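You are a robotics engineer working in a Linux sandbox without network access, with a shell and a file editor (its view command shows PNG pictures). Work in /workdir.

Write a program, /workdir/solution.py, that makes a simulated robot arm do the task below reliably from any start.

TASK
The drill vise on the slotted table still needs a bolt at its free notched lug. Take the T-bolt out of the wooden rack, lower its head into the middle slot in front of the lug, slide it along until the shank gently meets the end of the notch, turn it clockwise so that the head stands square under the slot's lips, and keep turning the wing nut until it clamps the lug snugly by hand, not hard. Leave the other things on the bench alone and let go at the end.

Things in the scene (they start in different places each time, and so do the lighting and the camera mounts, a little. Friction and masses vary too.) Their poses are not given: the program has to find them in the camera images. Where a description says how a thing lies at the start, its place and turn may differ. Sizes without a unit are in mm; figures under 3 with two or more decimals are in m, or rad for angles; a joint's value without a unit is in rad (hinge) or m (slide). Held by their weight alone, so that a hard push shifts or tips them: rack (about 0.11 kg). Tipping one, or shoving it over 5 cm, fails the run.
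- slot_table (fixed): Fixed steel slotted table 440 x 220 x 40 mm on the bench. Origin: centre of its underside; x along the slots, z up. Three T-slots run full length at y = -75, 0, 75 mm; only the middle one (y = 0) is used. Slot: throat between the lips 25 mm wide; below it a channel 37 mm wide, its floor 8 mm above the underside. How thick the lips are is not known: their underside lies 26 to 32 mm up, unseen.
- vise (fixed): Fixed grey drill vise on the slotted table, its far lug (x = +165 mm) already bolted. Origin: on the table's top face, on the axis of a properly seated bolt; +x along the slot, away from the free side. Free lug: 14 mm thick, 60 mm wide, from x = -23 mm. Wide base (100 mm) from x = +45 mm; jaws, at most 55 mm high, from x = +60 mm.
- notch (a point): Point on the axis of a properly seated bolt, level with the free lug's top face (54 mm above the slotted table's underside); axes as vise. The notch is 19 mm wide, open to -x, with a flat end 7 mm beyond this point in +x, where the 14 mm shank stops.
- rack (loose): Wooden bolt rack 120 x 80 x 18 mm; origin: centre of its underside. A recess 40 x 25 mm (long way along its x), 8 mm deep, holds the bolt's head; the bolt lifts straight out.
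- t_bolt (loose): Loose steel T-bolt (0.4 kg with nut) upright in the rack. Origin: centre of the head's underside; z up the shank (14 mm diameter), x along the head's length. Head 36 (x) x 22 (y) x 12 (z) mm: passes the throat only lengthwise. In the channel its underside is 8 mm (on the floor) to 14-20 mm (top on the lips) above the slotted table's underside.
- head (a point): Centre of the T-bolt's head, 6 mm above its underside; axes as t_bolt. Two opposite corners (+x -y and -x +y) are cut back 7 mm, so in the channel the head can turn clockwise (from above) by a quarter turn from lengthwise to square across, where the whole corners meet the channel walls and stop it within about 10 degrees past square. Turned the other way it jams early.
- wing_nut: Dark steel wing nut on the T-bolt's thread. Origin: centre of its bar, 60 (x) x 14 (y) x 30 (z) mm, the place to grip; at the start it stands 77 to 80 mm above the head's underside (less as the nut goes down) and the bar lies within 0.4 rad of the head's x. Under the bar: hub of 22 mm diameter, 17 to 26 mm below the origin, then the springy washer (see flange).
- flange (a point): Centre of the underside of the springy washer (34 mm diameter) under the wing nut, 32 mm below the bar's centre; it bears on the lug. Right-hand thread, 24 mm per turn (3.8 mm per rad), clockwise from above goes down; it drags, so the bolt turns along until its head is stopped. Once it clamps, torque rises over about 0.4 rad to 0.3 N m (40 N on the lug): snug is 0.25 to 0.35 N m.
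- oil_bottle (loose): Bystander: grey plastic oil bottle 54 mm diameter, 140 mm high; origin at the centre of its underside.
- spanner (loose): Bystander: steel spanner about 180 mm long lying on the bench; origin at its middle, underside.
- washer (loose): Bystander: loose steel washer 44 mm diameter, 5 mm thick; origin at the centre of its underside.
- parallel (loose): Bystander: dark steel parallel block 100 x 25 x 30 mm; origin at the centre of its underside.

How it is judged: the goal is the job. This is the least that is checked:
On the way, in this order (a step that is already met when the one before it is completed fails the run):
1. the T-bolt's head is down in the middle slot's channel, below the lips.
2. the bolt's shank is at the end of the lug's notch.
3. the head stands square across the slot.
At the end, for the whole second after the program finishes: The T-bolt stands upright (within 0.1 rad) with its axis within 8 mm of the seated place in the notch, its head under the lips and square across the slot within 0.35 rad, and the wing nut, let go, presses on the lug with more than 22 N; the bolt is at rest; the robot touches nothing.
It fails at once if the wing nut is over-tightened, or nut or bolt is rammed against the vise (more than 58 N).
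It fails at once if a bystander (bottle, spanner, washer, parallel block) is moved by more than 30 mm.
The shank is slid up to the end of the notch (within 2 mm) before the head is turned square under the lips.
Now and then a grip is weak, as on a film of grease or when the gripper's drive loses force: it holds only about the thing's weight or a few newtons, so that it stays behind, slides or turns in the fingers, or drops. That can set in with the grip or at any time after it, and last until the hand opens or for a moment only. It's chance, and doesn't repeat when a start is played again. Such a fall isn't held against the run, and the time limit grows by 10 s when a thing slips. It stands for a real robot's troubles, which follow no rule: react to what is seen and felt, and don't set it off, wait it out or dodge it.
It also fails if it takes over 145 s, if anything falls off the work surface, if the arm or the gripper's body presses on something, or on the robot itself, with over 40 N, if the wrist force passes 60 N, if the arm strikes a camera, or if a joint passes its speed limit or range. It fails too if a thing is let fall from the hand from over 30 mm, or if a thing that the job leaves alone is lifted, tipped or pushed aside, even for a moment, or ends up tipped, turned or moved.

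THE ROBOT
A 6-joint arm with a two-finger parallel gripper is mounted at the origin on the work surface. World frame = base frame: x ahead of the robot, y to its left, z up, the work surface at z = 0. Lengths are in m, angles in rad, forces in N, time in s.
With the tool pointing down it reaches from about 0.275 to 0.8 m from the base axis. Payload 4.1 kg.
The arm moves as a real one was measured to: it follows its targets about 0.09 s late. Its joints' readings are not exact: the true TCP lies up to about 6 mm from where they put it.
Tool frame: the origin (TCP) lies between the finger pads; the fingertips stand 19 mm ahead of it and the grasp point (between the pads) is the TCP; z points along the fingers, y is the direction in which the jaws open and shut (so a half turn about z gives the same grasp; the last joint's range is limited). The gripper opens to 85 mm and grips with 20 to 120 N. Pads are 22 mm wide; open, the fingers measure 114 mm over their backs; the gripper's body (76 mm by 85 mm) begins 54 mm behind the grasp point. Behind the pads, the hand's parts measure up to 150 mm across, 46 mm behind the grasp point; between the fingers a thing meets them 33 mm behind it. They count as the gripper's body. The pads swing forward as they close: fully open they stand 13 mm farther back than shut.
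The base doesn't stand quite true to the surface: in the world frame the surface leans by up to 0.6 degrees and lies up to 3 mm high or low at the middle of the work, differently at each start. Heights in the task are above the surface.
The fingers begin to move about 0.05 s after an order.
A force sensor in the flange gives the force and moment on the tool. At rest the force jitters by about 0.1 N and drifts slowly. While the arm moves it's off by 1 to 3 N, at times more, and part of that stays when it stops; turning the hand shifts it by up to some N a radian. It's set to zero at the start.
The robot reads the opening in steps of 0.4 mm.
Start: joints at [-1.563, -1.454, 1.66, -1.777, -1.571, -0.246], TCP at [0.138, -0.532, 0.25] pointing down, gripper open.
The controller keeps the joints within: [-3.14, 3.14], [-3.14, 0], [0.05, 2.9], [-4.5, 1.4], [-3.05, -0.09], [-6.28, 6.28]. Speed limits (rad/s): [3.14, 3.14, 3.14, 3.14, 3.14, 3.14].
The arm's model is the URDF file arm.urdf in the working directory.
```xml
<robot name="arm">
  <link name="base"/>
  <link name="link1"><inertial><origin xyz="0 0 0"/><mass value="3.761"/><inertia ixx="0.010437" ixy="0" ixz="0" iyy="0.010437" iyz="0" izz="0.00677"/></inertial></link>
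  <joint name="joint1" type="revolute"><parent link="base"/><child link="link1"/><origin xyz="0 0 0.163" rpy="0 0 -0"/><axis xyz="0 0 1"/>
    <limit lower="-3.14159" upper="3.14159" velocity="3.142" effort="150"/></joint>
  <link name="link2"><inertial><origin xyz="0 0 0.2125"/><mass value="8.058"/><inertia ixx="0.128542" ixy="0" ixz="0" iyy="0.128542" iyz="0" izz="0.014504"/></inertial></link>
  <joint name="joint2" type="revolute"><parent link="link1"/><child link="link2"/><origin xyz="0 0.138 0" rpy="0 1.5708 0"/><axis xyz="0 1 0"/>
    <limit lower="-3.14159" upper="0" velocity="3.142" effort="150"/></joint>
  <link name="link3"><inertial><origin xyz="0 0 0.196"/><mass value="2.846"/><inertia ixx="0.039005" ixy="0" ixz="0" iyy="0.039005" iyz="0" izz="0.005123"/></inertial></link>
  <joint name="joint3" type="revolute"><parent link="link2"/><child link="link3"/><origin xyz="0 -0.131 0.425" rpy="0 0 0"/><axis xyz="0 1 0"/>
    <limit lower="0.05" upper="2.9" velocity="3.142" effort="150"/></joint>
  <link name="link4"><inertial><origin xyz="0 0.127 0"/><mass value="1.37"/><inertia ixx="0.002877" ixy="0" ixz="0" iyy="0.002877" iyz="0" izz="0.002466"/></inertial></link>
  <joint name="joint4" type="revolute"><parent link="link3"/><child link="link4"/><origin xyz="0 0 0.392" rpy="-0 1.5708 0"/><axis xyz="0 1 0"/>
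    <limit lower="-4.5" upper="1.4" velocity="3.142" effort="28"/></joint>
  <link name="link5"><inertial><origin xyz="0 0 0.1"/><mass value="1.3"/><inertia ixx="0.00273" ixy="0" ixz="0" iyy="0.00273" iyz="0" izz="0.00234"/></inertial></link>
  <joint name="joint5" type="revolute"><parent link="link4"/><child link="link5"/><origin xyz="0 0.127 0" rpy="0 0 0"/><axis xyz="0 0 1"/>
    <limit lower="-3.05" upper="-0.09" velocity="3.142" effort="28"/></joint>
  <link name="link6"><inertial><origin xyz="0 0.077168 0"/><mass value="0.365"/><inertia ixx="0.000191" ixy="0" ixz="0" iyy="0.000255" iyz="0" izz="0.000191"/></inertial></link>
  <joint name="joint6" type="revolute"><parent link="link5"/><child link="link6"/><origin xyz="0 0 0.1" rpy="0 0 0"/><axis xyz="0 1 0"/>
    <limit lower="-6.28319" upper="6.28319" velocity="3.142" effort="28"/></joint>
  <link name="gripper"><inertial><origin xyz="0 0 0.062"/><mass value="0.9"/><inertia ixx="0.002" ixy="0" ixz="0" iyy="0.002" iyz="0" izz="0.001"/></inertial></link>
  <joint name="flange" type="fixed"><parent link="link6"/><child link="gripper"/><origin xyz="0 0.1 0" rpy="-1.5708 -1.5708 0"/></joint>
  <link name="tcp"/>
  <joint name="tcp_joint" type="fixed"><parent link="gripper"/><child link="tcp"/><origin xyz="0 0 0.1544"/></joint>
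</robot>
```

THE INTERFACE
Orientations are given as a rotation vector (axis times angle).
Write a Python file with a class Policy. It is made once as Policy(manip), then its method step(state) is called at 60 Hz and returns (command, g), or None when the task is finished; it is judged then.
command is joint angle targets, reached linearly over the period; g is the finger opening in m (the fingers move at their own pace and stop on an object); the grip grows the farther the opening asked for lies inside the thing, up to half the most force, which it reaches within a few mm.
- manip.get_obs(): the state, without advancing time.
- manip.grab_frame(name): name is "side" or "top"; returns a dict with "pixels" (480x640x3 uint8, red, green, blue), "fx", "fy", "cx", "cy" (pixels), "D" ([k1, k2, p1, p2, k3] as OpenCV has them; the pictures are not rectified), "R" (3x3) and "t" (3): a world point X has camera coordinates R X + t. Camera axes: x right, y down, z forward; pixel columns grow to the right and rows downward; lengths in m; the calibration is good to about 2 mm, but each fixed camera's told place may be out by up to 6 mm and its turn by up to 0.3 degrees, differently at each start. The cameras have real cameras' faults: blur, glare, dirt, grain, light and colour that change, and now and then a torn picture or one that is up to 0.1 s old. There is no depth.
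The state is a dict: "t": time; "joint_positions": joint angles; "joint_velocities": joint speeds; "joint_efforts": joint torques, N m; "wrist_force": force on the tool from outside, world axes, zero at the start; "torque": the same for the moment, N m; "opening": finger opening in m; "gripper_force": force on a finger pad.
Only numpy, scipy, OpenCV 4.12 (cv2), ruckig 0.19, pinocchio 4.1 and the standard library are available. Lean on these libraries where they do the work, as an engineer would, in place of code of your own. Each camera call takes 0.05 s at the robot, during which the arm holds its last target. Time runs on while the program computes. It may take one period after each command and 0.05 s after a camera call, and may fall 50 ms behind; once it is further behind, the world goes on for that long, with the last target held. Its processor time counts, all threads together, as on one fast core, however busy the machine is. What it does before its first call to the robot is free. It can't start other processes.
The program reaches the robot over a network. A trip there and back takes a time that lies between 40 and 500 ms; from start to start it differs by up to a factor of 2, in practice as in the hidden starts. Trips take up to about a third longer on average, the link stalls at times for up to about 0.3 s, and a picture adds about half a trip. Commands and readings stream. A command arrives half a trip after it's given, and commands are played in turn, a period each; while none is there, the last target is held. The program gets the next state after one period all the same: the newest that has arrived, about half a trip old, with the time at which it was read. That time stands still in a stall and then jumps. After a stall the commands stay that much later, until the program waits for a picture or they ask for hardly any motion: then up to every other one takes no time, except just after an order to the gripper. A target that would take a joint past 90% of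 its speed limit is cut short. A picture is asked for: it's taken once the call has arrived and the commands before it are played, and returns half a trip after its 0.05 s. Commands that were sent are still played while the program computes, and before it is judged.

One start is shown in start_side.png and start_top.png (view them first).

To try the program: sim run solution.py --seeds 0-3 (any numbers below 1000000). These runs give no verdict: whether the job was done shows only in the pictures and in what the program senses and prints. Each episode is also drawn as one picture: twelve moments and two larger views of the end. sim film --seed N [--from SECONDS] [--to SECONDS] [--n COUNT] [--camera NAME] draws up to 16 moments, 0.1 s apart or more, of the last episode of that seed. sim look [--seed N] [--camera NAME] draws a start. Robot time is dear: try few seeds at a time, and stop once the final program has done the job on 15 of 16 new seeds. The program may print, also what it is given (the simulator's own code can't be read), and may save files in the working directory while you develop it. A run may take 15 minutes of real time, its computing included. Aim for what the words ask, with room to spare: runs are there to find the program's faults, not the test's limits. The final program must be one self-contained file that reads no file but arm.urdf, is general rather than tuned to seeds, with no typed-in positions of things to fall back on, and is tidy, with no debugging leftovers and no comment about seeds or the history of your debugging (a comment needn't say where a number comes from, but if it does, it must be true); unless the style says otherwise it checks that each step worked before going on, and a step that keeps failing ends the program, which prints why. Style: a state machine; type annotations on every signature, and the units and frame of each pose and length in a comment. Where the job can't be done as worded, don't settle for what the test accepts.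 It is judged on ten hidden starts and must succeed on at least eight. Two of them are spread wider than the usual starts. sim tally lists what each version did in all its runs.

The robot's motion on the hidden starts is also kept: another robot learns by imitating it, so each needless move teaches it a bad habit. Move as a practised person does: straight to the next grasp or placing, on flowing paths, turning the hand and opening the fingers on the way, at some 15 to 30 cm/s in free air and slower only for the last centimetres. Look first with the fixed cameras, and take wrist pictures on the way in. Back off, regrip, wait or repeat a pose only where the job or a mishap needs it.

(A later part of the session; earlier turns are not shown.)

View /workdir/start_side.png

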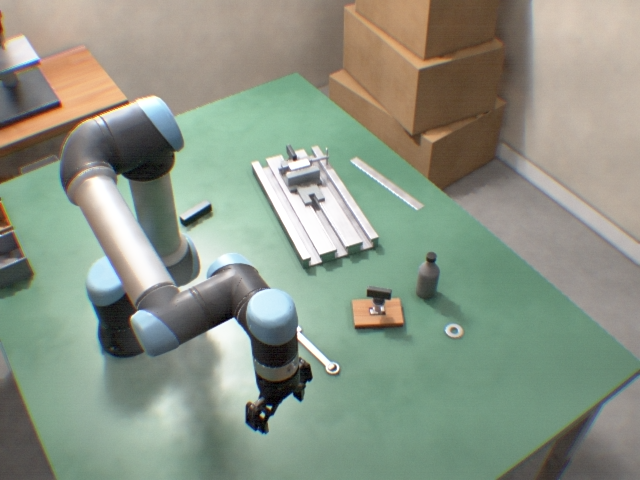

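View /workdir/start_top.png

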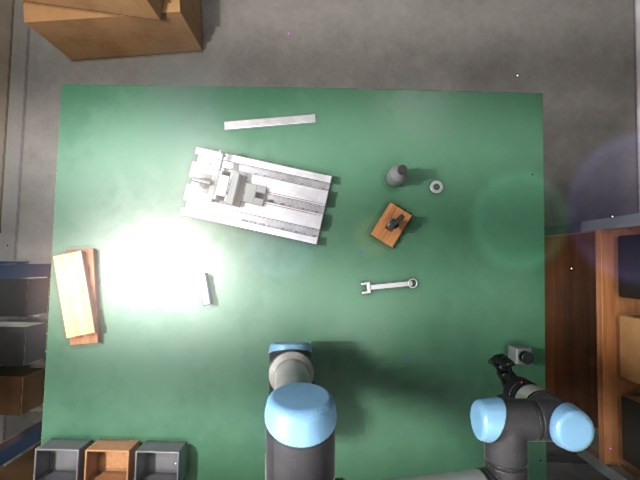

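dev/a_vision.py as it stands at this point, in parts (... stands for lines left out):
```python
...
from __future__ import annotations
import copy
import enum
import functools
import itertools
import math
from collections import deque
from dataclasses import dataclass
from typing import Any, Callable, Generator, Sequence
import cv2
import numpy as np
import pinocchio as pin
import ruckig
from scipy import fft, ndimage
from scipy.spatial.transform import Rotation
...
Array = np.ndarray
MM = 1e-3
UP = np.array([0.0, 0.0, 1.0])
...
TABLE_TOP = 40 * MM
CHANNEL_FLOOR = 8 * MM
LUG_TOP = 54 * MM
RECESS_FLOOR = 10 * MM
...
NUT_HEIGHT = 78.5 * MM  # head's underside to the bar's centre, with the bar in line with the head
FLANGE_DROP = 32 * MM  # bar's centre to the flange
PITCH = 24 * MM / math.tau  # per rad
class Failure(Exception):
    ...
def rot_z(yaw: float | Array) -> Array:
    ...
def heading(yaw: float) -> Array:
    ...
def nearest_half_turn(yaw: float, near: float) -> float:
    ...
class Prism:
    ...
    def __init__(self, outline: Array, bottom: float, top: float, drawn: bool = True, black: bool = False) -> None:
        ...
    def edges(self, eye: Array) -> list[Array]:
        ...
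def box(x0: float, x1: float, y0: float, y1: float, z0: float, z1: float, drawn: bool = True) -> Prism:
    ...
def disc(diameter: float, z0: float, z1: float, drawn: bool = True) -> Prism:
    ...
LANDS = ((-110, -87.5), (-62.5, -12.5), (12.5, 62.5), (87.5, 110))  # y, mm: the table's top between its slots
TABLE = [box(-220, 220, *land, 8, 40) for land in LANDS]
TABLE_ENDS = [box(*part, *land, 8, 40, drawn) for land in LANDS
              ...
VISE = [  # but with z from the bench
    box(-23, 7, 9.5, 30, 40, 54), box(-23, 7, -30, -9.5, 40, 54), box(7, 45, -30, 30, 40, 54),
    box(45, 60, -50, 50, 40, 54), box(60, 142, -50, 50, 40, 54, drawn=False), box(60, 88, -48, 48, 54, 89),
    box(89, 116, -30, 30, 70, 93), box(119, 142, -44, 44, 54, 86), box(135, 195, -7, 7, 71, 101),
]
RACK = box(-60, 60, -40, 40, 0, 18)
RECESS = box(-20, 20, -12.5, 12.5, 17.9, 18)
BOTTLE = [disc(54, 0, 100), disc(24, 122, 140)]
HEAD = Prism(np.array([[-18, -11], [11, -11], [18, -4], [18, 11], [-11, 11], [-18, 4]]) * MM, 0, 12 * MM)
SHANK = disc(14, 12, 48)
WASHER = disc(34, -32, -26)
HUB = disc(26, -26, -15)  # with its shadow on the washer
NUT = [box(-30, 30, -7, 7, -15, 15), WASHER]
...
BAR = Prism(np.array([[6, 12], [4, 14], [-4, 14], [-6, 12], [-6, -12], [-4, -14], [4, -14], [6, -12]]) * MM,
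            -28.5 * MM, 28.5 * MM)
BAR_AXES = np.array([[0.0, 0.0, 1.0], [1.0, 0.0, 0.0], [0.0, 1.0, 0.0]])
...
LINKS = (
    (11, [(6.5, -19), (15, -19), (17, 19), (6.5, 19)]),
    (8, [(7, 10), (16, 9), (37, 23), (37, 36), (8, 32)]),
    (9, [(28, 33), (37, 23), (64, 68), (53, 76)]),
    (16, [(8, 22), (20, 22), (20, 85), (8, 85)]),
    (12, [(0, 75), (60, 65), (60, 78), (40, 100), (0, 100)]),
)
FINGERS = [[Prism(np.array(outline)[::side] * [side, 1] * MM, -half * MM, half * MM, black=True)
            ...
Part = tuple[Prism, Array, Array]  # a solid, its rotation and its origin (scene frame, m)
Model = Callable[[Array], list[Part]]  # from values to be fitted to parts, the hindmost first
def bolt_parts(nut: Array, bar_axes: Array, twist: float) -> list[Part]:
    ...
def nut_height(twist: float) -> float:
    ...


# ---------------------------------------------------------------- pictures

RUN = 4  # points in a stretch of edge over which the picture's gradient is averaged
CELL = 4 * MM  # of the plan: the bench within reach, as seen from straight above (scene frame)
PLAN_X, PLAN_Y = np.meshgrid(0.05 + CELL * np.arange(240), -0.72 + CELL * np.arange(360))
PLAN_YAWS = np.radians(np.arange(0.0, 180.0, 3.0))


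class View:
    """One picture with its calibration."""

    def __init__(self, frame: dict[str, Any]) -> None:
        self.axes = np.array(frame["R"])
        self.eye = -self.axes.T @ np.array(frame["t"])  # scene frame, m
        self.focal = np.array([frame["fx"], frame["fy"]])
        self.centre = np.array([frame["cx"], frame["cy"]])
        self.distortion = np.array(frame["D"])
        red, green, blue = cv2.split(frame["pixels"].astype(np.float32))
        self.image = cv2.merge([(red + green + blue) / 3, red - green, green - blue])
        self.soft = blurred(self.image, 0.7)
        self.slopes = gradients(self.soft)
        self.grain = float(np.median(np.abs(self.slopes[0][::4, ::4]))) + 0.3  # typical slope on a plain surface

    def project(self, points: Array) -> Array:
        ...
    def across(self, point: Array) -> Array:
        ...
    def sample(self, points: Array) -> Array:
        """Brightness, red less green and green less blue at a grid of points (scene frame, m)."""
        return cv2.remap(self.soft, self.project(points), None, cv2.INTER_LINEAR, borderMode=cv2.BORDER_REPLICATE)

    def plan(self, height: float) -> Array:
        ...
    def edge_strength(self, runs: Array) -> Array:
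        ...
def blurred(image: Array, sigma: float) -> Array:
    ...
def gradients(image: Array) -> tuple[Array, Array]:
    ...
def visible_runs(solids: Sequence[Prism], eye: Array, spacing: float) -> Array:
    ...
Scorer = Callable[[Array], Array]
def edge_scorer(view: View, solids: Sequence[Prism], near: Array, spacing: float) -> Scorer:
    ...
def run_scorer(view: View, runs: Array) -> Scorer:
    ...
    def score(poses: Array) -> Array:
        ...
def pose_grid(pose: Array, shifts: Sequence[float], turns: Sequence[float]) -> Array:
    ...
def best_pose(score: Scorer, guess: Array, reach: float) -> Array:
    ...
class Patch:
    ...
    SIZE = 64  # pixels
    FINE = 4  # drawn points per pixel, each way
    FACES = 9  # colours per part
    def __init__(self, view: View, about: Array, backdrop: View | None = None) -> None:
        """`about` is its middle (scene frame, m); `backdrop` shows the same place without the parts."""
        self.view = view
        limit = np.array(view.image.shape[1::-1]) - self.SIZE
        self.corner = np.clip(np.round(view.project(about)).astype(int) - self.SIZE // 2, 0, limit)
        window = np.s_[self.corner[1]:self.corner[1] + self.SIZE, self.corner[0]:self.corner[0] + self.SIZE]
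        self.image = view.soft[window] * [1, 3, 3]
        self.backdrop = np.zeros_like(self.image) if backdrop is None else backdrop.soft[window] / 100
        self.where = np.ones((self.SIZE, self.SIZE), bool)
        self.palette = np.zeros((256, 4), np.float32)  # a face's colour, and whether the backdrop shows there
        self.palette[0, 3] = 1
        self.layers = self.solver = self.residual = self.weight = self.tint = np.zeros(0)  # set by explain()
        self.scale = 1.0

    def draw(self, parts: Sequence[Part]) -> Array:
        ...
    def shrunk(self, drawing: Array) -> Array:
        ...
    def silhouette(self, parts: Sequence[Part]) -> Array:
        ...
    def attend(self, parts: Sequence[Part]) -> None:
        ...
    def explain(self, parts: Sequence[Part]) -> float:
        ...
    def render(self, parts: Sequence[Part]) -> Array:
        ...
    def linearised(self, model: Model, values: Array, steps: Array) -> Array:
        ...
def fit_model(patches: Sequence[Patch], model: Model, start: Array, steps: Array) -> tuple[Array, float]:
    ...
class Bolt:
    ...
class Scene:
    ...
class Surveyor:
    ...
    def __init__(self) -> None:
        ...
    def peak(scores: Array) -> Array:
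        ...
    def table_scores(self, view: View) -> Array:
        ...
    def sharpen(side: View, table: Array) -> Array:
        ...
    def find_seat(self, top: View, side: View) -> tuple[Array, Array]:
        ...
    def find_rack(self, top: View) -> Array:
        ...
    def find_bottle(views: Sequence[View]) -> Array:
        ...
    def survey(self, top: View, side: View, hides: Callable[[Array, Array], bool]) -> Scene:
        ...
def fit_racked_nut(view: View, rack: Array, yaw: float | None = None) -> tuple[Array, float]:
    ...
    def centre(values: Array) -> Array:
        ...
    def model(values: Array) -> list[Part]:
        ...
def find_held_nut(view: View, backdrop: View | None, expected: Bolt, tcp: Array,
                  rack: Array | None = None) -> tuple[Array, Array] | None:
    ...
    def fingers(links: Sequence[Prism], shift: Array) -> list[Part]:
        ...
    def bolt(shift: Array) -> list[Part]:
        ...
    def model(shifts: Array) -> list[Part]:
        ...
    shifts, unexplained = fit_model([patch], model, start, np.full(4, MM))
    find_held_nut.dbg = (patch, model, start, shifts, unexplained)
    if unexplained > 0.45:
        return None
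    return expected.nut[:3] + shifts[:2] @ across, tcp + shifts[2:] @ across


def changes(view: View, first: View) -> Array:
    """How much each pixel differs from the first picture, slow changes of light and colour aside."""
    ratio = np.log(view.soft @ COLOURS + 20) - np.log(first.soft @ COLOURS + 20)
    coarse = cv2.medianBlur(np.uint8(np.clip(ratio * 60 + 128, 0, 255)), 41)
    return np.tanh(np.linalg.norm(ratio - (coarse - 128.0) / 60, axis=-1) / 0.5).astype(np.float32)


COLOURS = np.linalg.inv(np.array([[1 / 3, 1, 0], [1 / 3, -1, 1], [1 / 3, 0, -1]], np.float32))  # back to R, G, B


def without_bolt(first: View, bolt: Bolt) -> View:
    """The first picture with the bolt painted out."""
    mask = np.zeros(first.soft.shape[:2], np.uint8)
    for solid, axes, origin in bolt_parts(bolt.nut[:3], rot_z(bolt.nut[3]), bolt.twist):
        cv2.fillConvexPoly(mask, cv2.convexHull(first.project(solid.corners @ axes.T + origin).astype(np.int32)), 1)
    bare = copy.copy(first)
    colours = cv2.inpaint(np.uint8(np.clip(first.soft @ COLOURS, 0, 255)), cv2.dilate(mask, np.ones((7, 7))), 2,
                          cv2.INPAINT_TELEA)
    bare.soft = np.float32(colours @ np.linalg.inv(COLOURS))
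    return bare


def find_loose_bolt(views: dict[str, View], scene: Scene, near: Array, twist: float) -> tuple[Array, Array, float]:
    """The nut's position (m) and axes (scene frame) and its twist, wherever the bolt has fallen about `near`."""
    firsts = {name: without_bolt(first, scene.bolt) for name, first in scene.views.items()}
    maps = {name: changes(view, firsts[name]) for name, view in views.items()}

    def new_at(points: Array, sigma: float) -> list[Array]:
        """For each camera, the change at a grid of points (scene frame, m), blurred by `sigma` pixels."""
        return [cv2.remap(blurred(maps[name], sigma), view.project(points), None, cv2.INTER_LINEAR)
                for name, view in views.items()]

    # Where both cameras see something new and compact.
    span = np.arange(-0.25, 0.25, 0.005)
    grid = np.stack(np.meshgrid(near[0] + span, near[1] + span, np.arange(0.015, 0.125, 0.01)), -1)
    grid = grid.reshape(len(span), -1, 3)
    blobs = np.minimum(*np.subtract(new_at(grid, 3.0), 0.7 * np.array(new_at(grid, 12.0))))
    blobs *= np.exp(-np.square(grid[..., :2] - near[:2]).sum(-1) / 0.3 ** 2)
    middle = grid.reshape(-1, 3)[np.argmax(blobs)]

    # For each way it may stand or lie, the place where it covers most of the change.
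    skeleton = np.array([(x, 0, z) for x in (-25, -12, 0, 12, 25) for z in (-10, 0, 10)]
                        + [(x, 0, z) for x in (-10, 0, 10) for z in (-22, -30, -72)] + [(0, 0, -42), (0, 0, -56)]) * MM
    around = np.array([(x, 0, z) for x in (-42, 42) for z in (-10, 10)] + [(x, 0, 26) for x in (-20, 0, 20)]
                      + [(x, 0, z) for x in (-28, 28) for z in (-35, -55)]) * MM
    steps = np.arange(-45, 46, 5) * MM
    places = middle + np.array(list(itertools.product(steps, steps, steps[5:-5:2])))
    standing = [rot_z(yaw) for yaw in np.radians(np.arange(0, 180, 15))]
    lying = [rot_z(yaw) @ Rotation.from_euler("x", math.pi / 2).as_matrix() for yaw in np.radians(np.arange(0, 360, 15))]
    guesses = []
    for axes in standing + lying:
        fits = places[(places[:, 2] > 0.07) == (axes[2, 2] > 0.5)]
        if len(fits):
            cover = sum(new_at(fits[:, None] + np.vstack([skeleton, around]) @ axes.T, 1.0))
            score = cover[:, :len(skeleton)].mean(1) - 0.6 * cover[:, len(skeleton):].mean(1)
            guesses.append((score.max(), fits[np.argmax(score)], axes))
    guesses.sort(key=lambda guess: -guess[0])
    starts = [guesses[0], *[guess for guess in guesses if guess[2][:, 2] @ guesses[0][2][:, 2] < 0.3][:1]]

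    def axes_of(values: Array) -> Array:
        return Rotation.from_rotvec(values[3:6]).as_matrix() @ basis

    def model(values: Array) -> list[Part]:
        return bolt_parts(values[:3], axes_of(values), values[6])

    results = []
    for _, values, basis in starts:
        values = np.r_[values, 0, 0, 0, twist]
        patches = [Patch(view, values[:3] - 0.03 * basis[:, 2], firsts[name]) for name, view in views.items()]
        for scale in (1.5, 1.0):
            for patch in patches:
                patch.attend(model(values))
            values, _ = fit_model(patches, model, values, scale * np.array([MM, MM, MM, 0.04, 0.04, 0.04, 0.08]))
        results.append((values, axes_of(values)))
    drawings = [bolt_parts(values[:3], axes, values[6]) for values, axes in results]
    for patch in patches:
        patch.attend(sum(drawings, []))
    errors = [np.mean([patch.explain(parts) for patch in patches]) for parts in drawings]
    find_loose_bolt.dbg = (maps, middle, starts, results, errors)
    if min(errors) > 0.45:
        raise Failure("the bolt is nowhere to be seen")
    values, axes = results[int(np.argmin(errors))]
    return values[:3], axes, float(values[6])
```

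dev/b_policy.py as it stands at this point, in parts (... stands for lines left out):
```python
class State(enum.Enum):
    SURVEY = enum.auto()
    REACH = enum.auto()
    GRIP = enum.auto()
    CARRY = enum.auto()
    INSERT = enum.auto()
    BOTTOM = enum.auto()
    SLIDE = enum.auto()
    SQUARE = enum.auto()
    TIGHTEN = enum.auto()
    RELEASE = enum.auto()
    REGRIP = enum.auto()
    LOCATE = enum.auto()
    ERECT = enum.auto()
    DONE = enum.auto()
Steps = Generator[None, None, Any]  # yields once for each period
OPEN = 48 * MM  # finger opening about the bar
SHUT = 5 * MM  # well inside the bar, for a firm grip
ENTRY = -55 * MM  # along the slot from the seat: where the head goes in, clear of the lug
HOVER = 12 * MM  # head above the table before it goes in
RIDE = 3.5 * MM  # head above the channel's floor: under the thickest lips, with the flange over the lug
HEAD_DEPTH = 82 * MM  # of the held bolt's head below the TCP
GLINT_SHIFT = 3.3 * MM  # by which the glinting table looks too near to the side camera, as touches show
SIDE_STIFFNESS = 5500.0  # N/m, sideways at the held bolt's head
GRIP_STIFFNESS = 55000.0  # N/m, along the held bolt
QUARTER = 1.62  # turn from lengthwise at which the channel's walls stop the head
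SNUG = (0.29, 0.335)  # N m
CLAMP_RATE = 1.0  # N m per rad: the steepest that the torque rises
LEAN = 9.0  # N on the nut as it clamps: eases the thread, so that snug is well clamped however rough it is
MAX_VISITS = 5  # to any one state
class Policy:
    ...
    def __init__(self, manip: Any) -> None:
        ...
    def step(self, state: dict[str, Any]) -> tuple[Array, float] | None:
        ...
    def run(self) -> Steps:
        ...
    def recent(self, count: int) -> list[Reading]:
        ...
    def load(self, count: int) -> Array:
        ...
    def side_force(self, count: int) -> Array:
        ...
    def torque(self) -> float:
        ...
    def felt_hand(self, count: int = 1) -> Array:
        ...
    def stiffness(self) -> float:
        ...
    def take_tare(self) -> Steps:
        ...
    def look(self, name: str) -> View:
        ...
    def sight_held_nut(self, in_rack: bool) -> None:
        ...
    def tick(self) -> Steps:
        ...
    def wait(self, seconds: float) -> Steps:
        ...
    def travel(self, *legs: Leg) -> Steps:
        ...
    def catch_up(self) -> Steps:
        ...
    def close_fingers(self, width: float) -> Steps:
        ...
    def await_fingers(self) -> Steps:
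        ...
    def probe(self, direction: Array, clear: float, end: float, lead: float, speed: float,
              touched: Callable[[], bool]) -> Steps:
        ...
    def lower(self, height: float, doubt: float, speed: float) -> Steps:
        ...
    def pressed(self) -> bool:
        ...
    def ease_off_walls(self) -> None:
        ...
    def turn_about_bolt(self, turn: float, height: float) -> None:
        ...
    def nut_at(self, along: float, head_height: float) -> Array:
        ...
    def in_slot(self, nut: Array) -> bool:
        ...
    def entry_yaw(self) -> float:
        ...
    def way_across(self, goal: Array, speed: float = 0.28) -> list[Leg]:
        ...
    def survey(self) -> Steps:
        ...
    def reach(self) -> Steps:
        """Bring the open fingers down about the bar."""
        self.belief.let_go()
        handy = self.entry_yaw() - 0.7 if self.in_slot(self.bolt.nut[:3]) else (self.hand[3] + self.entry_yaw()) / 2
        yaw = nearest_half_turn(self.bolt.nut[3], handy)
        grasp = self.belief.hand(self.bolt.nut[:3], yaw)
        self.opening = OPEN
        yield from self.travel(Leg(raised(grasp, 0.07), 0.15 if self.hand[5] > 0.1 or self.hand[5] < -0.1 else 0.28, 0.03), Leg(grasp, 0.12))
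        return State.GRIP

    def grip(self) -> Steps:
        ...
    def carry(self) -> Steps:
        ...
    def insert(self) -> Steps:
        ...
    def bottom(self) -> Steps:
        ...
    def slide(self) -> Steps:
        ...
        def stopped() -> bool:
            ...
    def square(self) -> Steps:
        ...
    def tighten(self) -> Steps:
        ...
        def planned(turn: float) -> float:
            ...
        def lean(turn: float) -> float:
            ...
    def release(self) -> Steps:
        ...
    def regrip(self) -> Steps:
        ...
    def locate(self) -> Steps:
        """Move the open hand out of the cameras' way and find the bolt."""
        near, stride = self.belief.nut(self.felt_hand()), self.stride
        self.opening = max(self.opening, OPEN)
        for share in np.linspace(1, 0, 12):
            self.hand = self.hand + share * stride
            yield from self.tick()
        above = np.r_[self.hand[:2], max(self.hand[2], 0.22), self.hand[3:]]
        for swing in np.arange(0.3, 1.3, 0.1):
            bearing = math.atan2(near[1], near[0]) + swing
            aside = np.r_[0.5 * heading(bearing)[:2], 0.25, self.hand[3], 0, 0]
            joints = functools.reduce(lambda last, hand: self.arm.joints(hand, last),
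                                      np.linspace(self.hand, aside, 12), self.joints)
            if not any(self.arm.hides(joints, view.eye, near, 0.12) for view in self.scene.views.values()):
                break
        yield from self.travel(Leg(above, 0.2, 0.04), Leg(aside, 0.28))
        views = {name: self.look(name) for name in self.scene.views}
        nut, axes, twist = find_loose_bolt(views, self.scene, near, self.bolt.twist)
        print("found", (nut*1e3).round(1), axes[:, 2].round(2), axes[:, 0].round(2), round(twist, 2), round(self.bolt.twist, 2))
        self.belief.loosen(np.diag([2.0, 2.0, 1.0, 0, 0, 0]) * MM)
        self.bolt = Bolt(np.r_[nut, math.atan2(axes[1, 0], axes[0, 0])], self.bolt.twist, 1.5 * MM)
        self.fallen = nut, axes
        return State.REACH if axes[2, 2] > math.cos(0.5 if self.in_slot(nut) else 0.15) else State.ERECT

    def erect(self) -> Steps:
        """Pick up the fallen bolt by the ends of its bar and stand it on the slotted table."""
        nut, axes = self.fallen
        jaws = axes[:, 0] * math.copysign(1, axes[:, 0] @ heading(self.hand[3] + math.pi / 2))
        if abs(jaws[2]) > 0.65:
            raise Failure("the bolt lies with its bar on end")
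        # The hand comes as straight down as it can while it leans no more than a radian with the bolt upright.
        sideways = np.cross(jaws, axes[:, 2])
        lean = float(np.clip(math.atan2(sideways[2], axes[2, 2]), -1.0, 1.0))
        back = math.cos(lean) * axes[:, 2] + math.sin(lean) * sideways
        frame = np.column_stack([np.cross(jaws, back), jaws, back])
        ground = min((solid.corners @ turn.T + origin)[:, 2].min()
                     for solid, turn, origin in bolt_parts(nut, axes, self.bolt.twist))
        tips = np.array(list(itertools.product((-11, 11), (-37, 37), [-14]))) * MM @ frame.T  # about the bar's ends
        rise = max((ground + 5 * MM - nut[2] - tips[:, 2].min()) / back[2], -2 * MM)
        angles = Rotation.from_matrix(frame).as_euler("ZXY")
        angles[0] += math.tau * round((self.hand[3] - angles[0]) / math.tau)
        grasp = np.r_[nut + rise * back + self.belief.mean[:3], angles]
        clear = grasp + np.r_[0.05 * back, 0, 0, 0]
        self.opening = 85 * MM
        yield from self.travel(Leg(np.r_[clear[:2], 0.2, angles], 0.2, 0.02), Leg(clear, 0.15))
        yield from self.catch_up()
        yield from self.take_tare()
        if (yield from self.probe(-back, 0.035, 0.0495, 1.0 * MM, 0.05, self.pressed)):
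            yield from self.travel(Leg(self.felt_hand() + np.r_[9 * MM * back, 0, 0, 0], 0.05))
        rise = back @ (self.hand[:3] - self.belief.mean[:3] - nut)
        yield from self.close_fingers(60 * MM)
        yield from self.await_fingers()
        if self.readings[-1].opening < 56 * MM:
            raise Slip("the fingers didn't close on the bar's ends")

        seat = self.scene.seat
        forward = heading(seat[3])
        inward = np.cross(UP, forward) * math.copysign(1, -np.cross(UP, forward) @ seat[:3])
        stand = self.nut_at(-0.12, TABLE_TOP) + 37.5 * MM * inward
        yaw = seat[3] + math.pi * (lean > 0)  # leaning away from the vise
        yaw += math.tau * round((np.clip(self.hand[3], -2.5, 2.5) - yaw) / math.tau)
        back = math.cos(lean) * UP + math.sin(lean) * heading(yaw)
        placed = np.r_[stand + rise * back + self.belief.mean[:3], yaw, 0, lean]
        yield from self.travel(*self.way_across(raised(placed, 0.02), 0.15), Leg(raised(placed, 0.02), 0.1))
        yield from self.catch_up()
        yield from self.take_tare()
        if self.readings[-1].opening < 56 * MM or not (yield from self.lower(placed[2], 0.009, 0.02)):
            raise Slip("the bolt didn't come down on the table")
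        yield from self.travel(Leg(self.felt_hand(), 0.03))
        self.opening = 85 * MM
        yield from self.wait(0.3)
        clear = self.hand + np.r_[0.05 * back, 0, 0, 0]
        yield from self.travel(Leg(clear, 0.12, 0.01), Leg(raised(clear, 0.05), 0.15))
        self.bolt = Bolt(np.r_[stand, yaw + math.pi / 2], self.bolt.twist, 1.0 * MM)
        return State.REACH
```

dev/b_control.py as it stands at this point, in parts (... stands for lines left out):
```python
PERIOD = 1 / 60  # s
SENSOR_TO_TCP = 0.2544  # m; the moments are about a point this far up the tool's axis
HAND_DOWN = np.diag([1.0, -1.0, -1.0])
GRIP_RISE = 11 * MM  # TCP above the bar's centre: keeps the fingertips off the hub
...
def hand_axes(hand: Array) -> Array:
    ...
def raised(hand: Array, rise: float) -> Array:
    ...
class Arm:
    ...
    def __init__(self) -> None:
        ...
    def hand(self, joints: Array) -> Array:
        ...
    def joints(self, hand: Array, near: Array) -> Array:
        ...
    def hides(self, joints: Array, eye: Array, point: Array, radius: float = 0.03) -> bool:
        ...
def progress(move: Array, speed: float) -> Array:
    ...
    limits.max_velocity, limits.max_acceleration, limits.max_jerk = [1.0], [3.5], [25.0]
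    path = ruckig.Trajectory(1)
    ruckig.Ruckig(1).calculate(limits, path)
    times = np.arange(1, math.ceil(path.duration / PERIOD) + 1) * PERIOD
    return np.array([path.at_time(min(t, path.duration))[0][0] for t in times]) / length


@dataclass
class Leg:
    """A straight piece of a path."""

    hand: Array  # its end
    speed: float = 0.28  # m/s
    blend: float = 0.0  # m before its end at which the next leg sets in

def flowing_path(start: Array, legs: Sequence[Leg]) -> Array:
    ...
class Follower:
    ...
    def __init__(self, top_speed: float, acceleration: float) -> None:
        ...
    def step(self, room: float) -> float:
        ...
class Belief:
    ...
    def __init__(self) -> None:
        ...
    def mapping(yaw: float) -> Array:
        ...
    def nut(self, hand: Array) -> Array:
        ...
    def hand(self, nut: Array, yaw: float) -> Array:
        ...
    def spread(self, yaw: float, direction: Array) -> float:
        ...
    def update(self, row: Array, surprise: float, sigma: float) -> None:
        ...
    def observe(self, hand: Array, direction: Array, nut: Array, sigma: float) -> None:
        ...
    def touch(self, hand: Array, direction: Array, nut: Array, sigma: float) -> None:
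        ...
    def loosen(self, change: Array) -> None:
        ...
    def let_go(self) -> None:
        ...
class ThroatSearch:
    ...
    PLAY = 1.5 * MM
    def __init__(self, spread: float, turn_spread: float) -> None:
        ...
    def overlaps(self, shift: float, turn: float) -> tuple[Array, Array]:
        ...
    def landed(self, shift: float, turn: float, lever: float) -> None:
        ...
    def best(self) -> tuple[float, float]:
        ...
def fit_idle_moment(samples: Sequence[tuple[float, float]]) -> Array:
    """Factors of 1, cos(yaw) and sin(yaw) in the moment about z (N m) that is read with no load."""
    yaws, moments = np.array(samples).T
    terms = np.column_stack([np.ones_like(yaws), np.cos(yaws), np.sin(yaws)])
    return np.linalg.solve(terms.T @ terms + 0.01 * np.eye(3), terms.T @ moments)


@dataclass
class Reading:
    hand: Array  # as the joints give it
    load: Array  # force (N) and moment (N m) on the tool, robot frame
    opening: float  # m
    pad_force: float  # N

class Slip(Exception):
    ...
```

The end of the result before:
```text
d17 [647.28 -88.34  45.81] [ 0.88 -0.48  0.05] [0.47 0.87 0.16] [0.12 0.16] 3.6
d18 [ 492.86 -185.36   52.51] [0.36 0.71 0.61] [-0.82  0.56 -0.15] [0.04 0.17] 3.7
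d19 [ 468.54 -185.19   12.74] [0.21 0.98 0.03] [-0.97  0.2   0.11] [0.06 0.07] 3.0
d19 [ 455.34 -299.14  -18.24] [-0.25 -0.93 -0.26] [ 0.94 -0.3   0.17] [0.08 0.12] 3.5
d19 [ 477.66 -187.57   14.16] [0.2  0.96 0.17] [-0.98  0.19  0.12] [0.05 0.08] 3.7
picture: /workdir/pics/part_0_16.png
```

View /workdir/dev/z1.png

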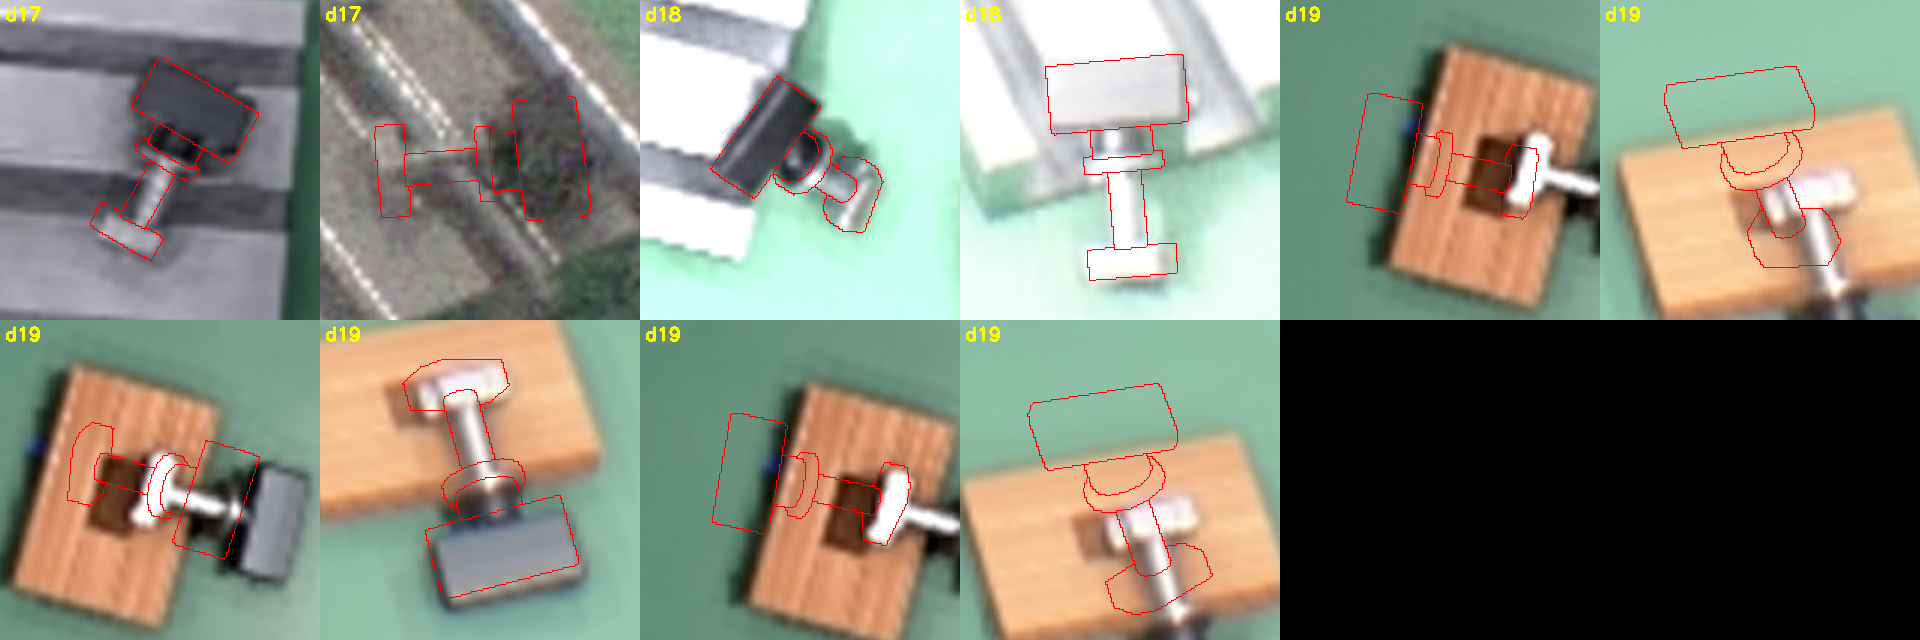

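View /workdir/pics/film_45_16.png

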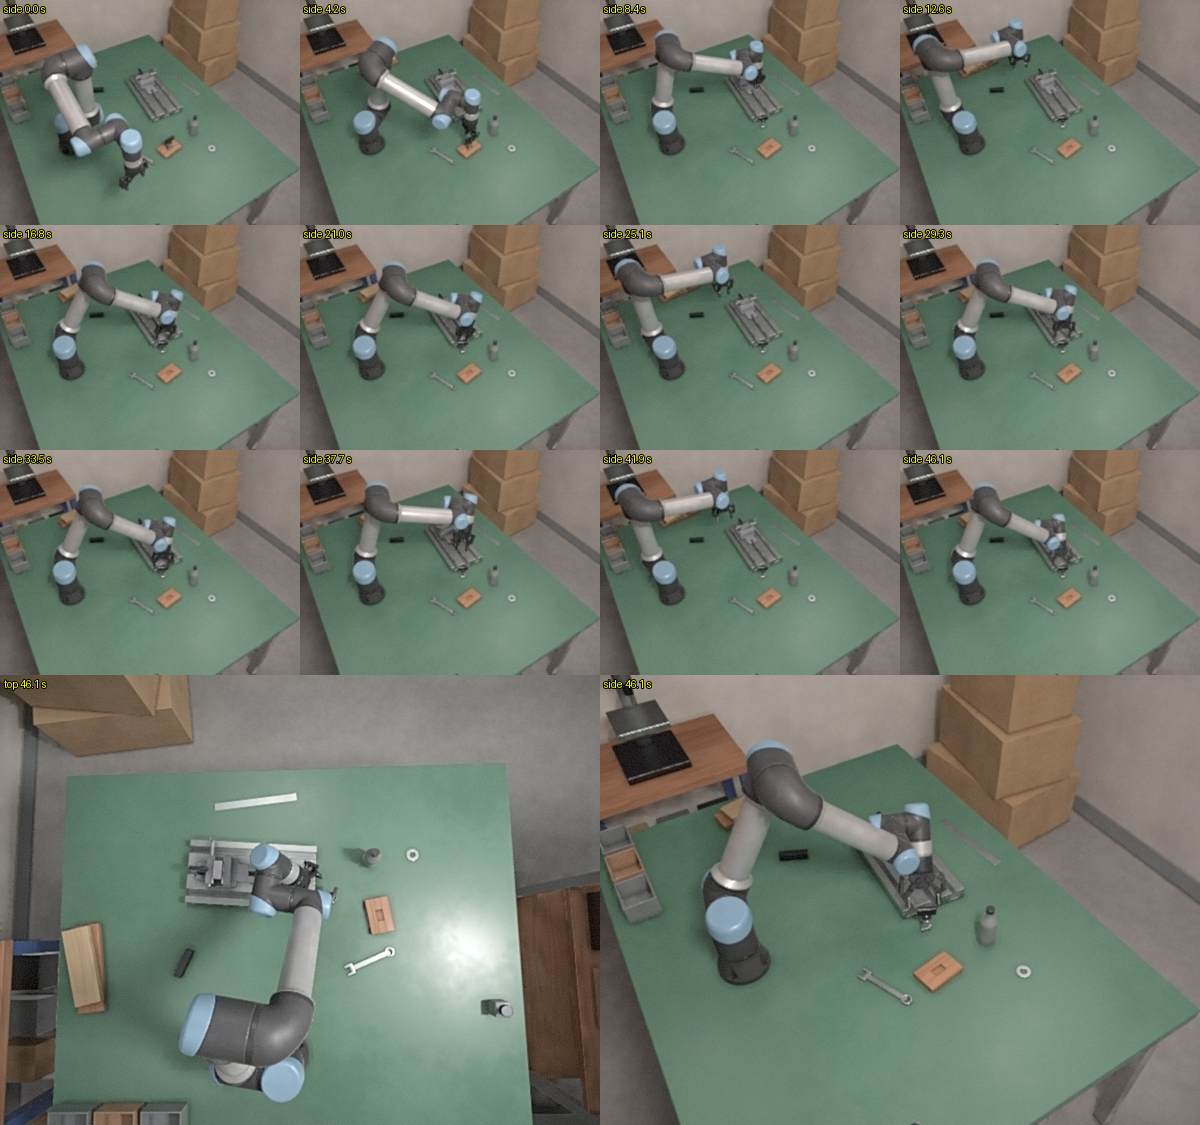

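```bash
cd /workdir; python - <<'E'
s=open('dev/a_vision.py').read()
s=s[:s.index("def changes(view")]+'''def without_bolt(first: View, bolt: Bolt) -> View:
    """The first picture with the bolt painted out."""
    mask = np.zeros(first.soft.shape[:2], np.uint8)
    for solid, axes, origin in bolt_parts(bolt.nut[:3], rot_z(bolt.nut[3]), bolt.twist):
        cv2.fillConvexPoly(mask, cv2.convexHull(first.project(solid.corners @ axes.T + origin).astype(np.int32)), 1)
    colours = np.uint8(np.clip(first.soft @ np.linalg.inv(CHANNELS), 0, 255))
    bare = copy.copy(first)
    bare.soft = cv2.inpaint(colours, cv2.dilate(mask, np.ones((7, 7))), 2, cv2.INPAINT_TELEA) @ CHANNELS
    return bare


def changes(view: View, first: View) -> Array:
    """How much each pixel differs from the first picture, 0 to 1, broad changes of light and colour aside."""
    now, then = (np.log(np.maximum(picture.soft @ np.linalg.inv(CHANNELS), 0) + 20) for picture in (view, first))
    broad = (cv2.medianBlur(np.uint8(np.clip((now - then) * 60 + 128, 0, 255)), 51) - 128.0) / 60
    return np.tanh(np.linalg.norm(now - then - broad, axis=-1) / 0.4).astype(np.float32)


# Points in the bolt's mid-plane (nut's frame, m): on the bolt, and just beside it.
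ON_BOLT = np.array([(x, 0, z) for x in (-25, -12, 0, 12, 25) for z in (-10, 0, 10)]
                   + [(x, 0, z) for x in (-10, 0, 10) for z in (-22, -30, -72)] + [(0, 0, -42), (0, 0, -56)]) * MM
BESIDE_BOLT = np.array([(x, 0, z) for x in (-42, 42) for z in (-10, 10)] + [(x, 0, 27) for x in (-20, 0, 20)]
                       + [(x, 0, z) for x in (-28, 28) for z in (-35, -55)]) * MM


def find_loose_bolt(views: dict[str, View], scene: Scene, near: Array, twist: float) -> tuple[Array, Array]:
    """The nut's position (m) and axes (scene frame), wherever the bolt has come to rest about `near`."""
    firsts = {name: without_bolt(first, scene.bolt) for name, first in scene.views.items()}
    sharp = {name: blurred(changes(view, firsts[name]), 0.8) for name, view in views.items()}
    blobs = {name: blurred(image, 3.0) - 0.6 * blurred(image, 12.0) for name, image in sharp.items()}

    def in_both(images: dict[str, Array], points: Array) -> Array:
        """The images' values at a grid of points (scene frame, m), the lower of the two counting more."""
        a, b = (cv2.remap(images[name], view.project(points), None, cv2.INTER_LINEAR) for name, view in views.items())
        return (a + b) / 4 + np.minimum(a, b) / 2

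    def cover(nuts: Array, axes: Array) -> Array:
        """How well a bolt with its nut at each of these places would account for what is new."""
        return (in_both(sharp, nuts[:, None] + ON_BOLT @ axes.T).mean(1)
                - 0.6 * in_both(sharp, nuts[:, None] + BESIDE_BOLT @ axes.T).mean(1))

    # The bar is one of the few places where both cameras see something new and compact.
    span = np.arange(-0.3, 0.3, 0.006)
    grid = np.stack(np.meshgrid(near[0] + span, near[1] + span, np.arange(0.012, 0.125, 0.01)), -1)
    strength = in_both(blobs, grid.reshape(len(span), -1, 3)).reshape(grid.shape[:3])
    peaks = strength == ndimage.maximum_filter(strength, (7, 7, 5))
    nudges = np.array(list(itertools.product(np.arange(-12, 13, 6), np.arange(-12, 13, 6), (-6, 0, 6)))) * MM
    places = np.vstack([peak + nudges for peak in grid[peaks][np.argsort(-strength[peaks])[:6]]])
    guesses = []
    for tilt, yaw in itertools.product(np.radians([0, 30, 60, 90]), np.radians(np.arange(0, 360, 15))):
        axes = Rotation.from_euler("ZX", [yaw, tilt]).as_matrix()
        scores = cover(places, axes) - (places[:, 2] - NUT_HEIGHT * axes[2, 2] < -8 * MM)  # not through the bench
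        guesses.append((scores.max(), places[np.argmax(scores)], axes))
    guesses.sort(key=lambda guess: -guess[0])
    rival = next(guess for guess in guesses if guess[2][:, 2] @ guesses[0][2][:, 2] < 0.6)

    def refined(nut: Array, axes: Array) -> tuple[Array, Array]:
        def model(values: Array) -> list[Part]:
            return bolt_parts(values[:3], Rotation.from_rotvec(values[3:]).as_matrix() @ axes, twist)

        values = np.r_[nut, 0, 0, 0]
        patches = [Patch(view, nut - 0.03 * axes[:, 2], firsts[name]) for name, view in views.items()]
        for scale in (1.5, 1.0):
            for patch in patches:
                patch.attend(model(values))
            values, _ = fit_model(patches, model, values, scale * np.array([MM, MM, MM, 0.04, 0.04, 0.04]))
        return values[:3], Rotation.from_rotvec(values[3:]).as_matrix() @ axes

    fits = [refined(nut, axes) for score, nut, axes in (guesses[0], rival) if score > guesses[0][0] - 0.1]
    nut, axes = max(fits, key=lambda fit: cover(fit[0][None], fit[1])[0])
    find_loose_bolt.dbg = (0, 0, 0, [(nut, axes)], [guesses[0][0], rival[0], *[cover(f[0][None], f[1])[0] for f in fits]])
    if cover(nut[None], axes)[0] < 0.12:
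        raise Failure("the bolt is nowhere to be seen")
    return nut, axes
'''
s=s.replace('''        red, green, blue = cv2.split(frame["pixels"].astype(np.float32))
        self.image = cv2.merge([(red + green + blue) / 3, red - green, green - blue])
        self.soft = blurred(self.image, 0.7)''','''        self.soft = blurred(frame["pixels"] @ CHANNELS, 0.7)''').replace("view.image.shape","view.soft.shape")
s=s.replace("PLAN_YAWS = ","CHANNELS = np.float32([[1 / 3, 1, 0], [1 / 3, -1, 1], [1 / 3, 0, -1]])  # brightness, red - green, green - blue\nPLAN_YAWS = ")
s=s.replace('"""Brightness, red less green and green less blue at a grid','"""The picture\'s channels at a grid')
open('dev/a_vision.py','w').write(s)

s=open('dev/b_policy.py').read()
s=s.replace("nut, axes, twist = find_loose","nut, axes = find_loose").replace(", round(twist, 2), round(self.bolt.twist, 2))",")")
a=s.index("    def erect(self)")
s=s[:a]+'''    def erect(self) -> Steps:
        """Pick up the fallen bolt by the ends of its bar and stand it on the slotted table."""
        nut, axes = self.fallen
        tcp, frame = grasp_by_ends(nut, axes, self.bolt.twist, self.scene, self.hand[3])
        back, angles = frame[:, 2], Rotation.from_matrix(frame).as_euler("ZXY")
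        angles[0] += math.tau * round((self.hand[3] - angles[0]) / math.tau)
        clear = np.r_[tcp + 0.05 * back + self.belief.mean[:3], angles]
        self.opening = 85 * MM
        yield from self.travel(Leg(np.r_[clear[:2], 0.2, angles], 0.22, 0.02), Leg(clear, 0.15))
        yield from self.catch_up()
        yield from self.take_tare()
        if (yield from self.probe(-back, 0.035, 0.049, 1.5 * MM, 0.05, self.pressed)):
            yield from self.travel(Leg(self.felt_hand() + np.r_[9 * MM * back, 0, 0, 0], 0.05))
        held = (nut + self.belief.mean[:3] - self.hand[:3]) @ frame * [1, 0, 1]  # the nut in the hand's axes, m
        yield from self.close_fingers(60 * MM)
        yield from self.await_fingers()
        if self.readings[-1].opening < 56 * MM:
            raise Slip("the fingers didn't close on the bar's ends")

        left = heading(self.scene.seat[3] + math.pi / 2)
        stand = self.nut_at(-0.12, TABLE_TOP) - math.copysign(37.5 * MM, left @ self.scene.seat[:3]) * left
        # The hand leans square to the arm and to its right, where the wrist stays clear of the table.
        lean = -math.atan2(axes[:, 2] @ frame[:, 0], axes[:, 2] @ back)
        yaw = math.atan2(stand[1], stand[0]) - 0.27 - math.copysign(math.pi / 2, lean)
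        frame = Rotation.from_euler("ZXY", [yaw, 0, lean]).as_matrix()
        placed = np.r_[stand - frame @ held + self.belief.mean[:3], yaw, 0, lean]
        yield from self.travel(*self.way_across(raised(placed, 0.02), 0.18), Leg(raised(placed, 0.015), 0.1))
        yield from self.catch_up()
        yield from self.take_tare()
        if self.readings[-1].opening < 56 * MM or not (yield from self.lower(placed[2], 0.009, 0.02)):
            raise Slip("the bolt didn't come down on the table")
        yield from self.travel(Leg(self.felt_hand(), 0.03))
        self.opening = 85 * MM
        yield from self.wait(0.3)
        clear = self.hand + np.r_[0.05 * frame[:, 2], 0, 0, 0]
        yield from self.travel(Leg(clear, 0.12, 0.01), Leg(np.r_[clear[:2], 0.21, yaw, 0, 0], 0.18))
        self.bolt = Bolt(np.r_[stand, yaw + math.pi / 2], self.bolt.twist, 1.0 * MM)
        return State.REACH
'''
s=s.replace("0.15 if self.hand[5] > 0.1 or self.hand[5] < -0.1 else 0.28, 0.03)","blend=0.03)")
open('dev/b_policy.py','w').write(s)
s=open('dev/b_control.py').read()
s=s.replace('''@dataclass
class Reading:''','''def grasp_by_ends(nut: Array, axes: Array, twist: float, scene: Scene, yaw: float) -> tuple[Array, Array]:
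    """TCP (m) and axes (scene frame, z back up the hand) to grip a fallen bolt by the ends of its bar.

    The hand comes from the nut's side, so that it needn't lean too far when the bolt is upright again.
    """
    jaws = axes[:, 0] * math.copysign(1, axes[:, 0] @ heading(yaw + math.pi / 2))
    if abs(jaws[2]) > 0.65:
        raise Failure("the bolt lies with its bar on end")
    sideways = np.cross(jaws, axes[:, 2])
    ground = min((solid.corners @ turn.T + origin)[:, 2].min() for solid, turn, origin in bolt_parts(nut, axes, twist))
    tips = np.array(list(itertools.product((-11, 11), (-37, 37), [-14]))) * MM  # as they shut on the bar's ends
    hull = np.array([(x * i, y * j, z) for x, y, z in ((11, 45, 0), (11, 45, 15), (11, 50, 30), (19, 40, 40),
                                                      (10, 75, 46), (38, 42, 54))
                     for i in (-1, 1) for j in (-1, -0.85, 0.85, 1)]) * MM  # of the open hand

    def overlap(points: Array, pose: Array, size: Sequence[float]) -> float:
        """How deep the points (scene frame) reach into a block on the bench, of half length, half width, height (m)."""
        return float((size - np.abs((points - pose[:3]) @ rot_z(pose[3]))).min(1).max())

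    options = []
    for most, shift in itertools.product((1.0, 1.15, 1.3), (0.0, 5 * MM, 10 * MM)):
        lean = float(np.clip(math.atan2(sideways[2], axes[2, 2]), -most, most))
        back = math.cos(lean) * axes[:, 2] + math.sin(lean) * sideways
        frame = np.column_stack([np.cross(jaws, back), jaws, back])
        aim = nut - shift * axes[:, 2]
        tcp = aim + back * max((max(ground, 0.0) + 5 * MM - (aim + tips @ frame.T)[:, 2].min()) / back[2], -2 * MM)
        body = tcp + hull @ frame.T
        depth = max(overlap(body, scene.table, (0.22, 0.11, TABLE_TOP)), overlap(body, scene.rack, (0.06, 0.04, 0.018)))
        options.append((max(depth, -3 * MM), tcp, frame))
    return min(options, key=lambda option: option[0])[1:]


@dataclass
class Reading:''')
open('dev/b_control.py','w').write(s)
E
sed -i 's/try: nut,ax,tw=find_loose_bolt(V,new,log\[j\]\[.felt.\]\[:3\],new.bolt.twist)/tw=new.bolt.twist\n        try: nut,ax=find_loose_bolt(V,new,log[j]["felt"][:3],tw)/' dev/loose.py; OMP_NUM_THREADS=1 python dev/loose.py d17 d18 d19
```

View /workdir/dev/z1.png

```text
d17 [637.52 -83.92  57.63] [-0.21  0.55  0.81] [-0.91 -0.42  0.05] [0.65 0.65 0.63 0.61] 1.0
d18 [ 493.94 -185.98   54.72] [0.39 0.69 0.61] [-0.86  0.51 -0.03] [0.49 0.42 0.46 0.41] 0.8
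d19 [345.39  33.8   45.46] [ 0.14 -0.91  0.38] [ 0.99  0.12 -0.07] [0.61 0.6  0.4  0.45] 1.0
d19 [268.05  -1.89  98.66] [-0.82  0.53 -0.22] [-0.56 -0.83  0.07] [0.58 0.58 0.59 0.48] 1.0
d19 [349.72  23.73  67.58] [ 0.94 -0.33  0.04] [0.33 0.94 0.02] [0.62 0.59 0.48 0.39] 1.0
```

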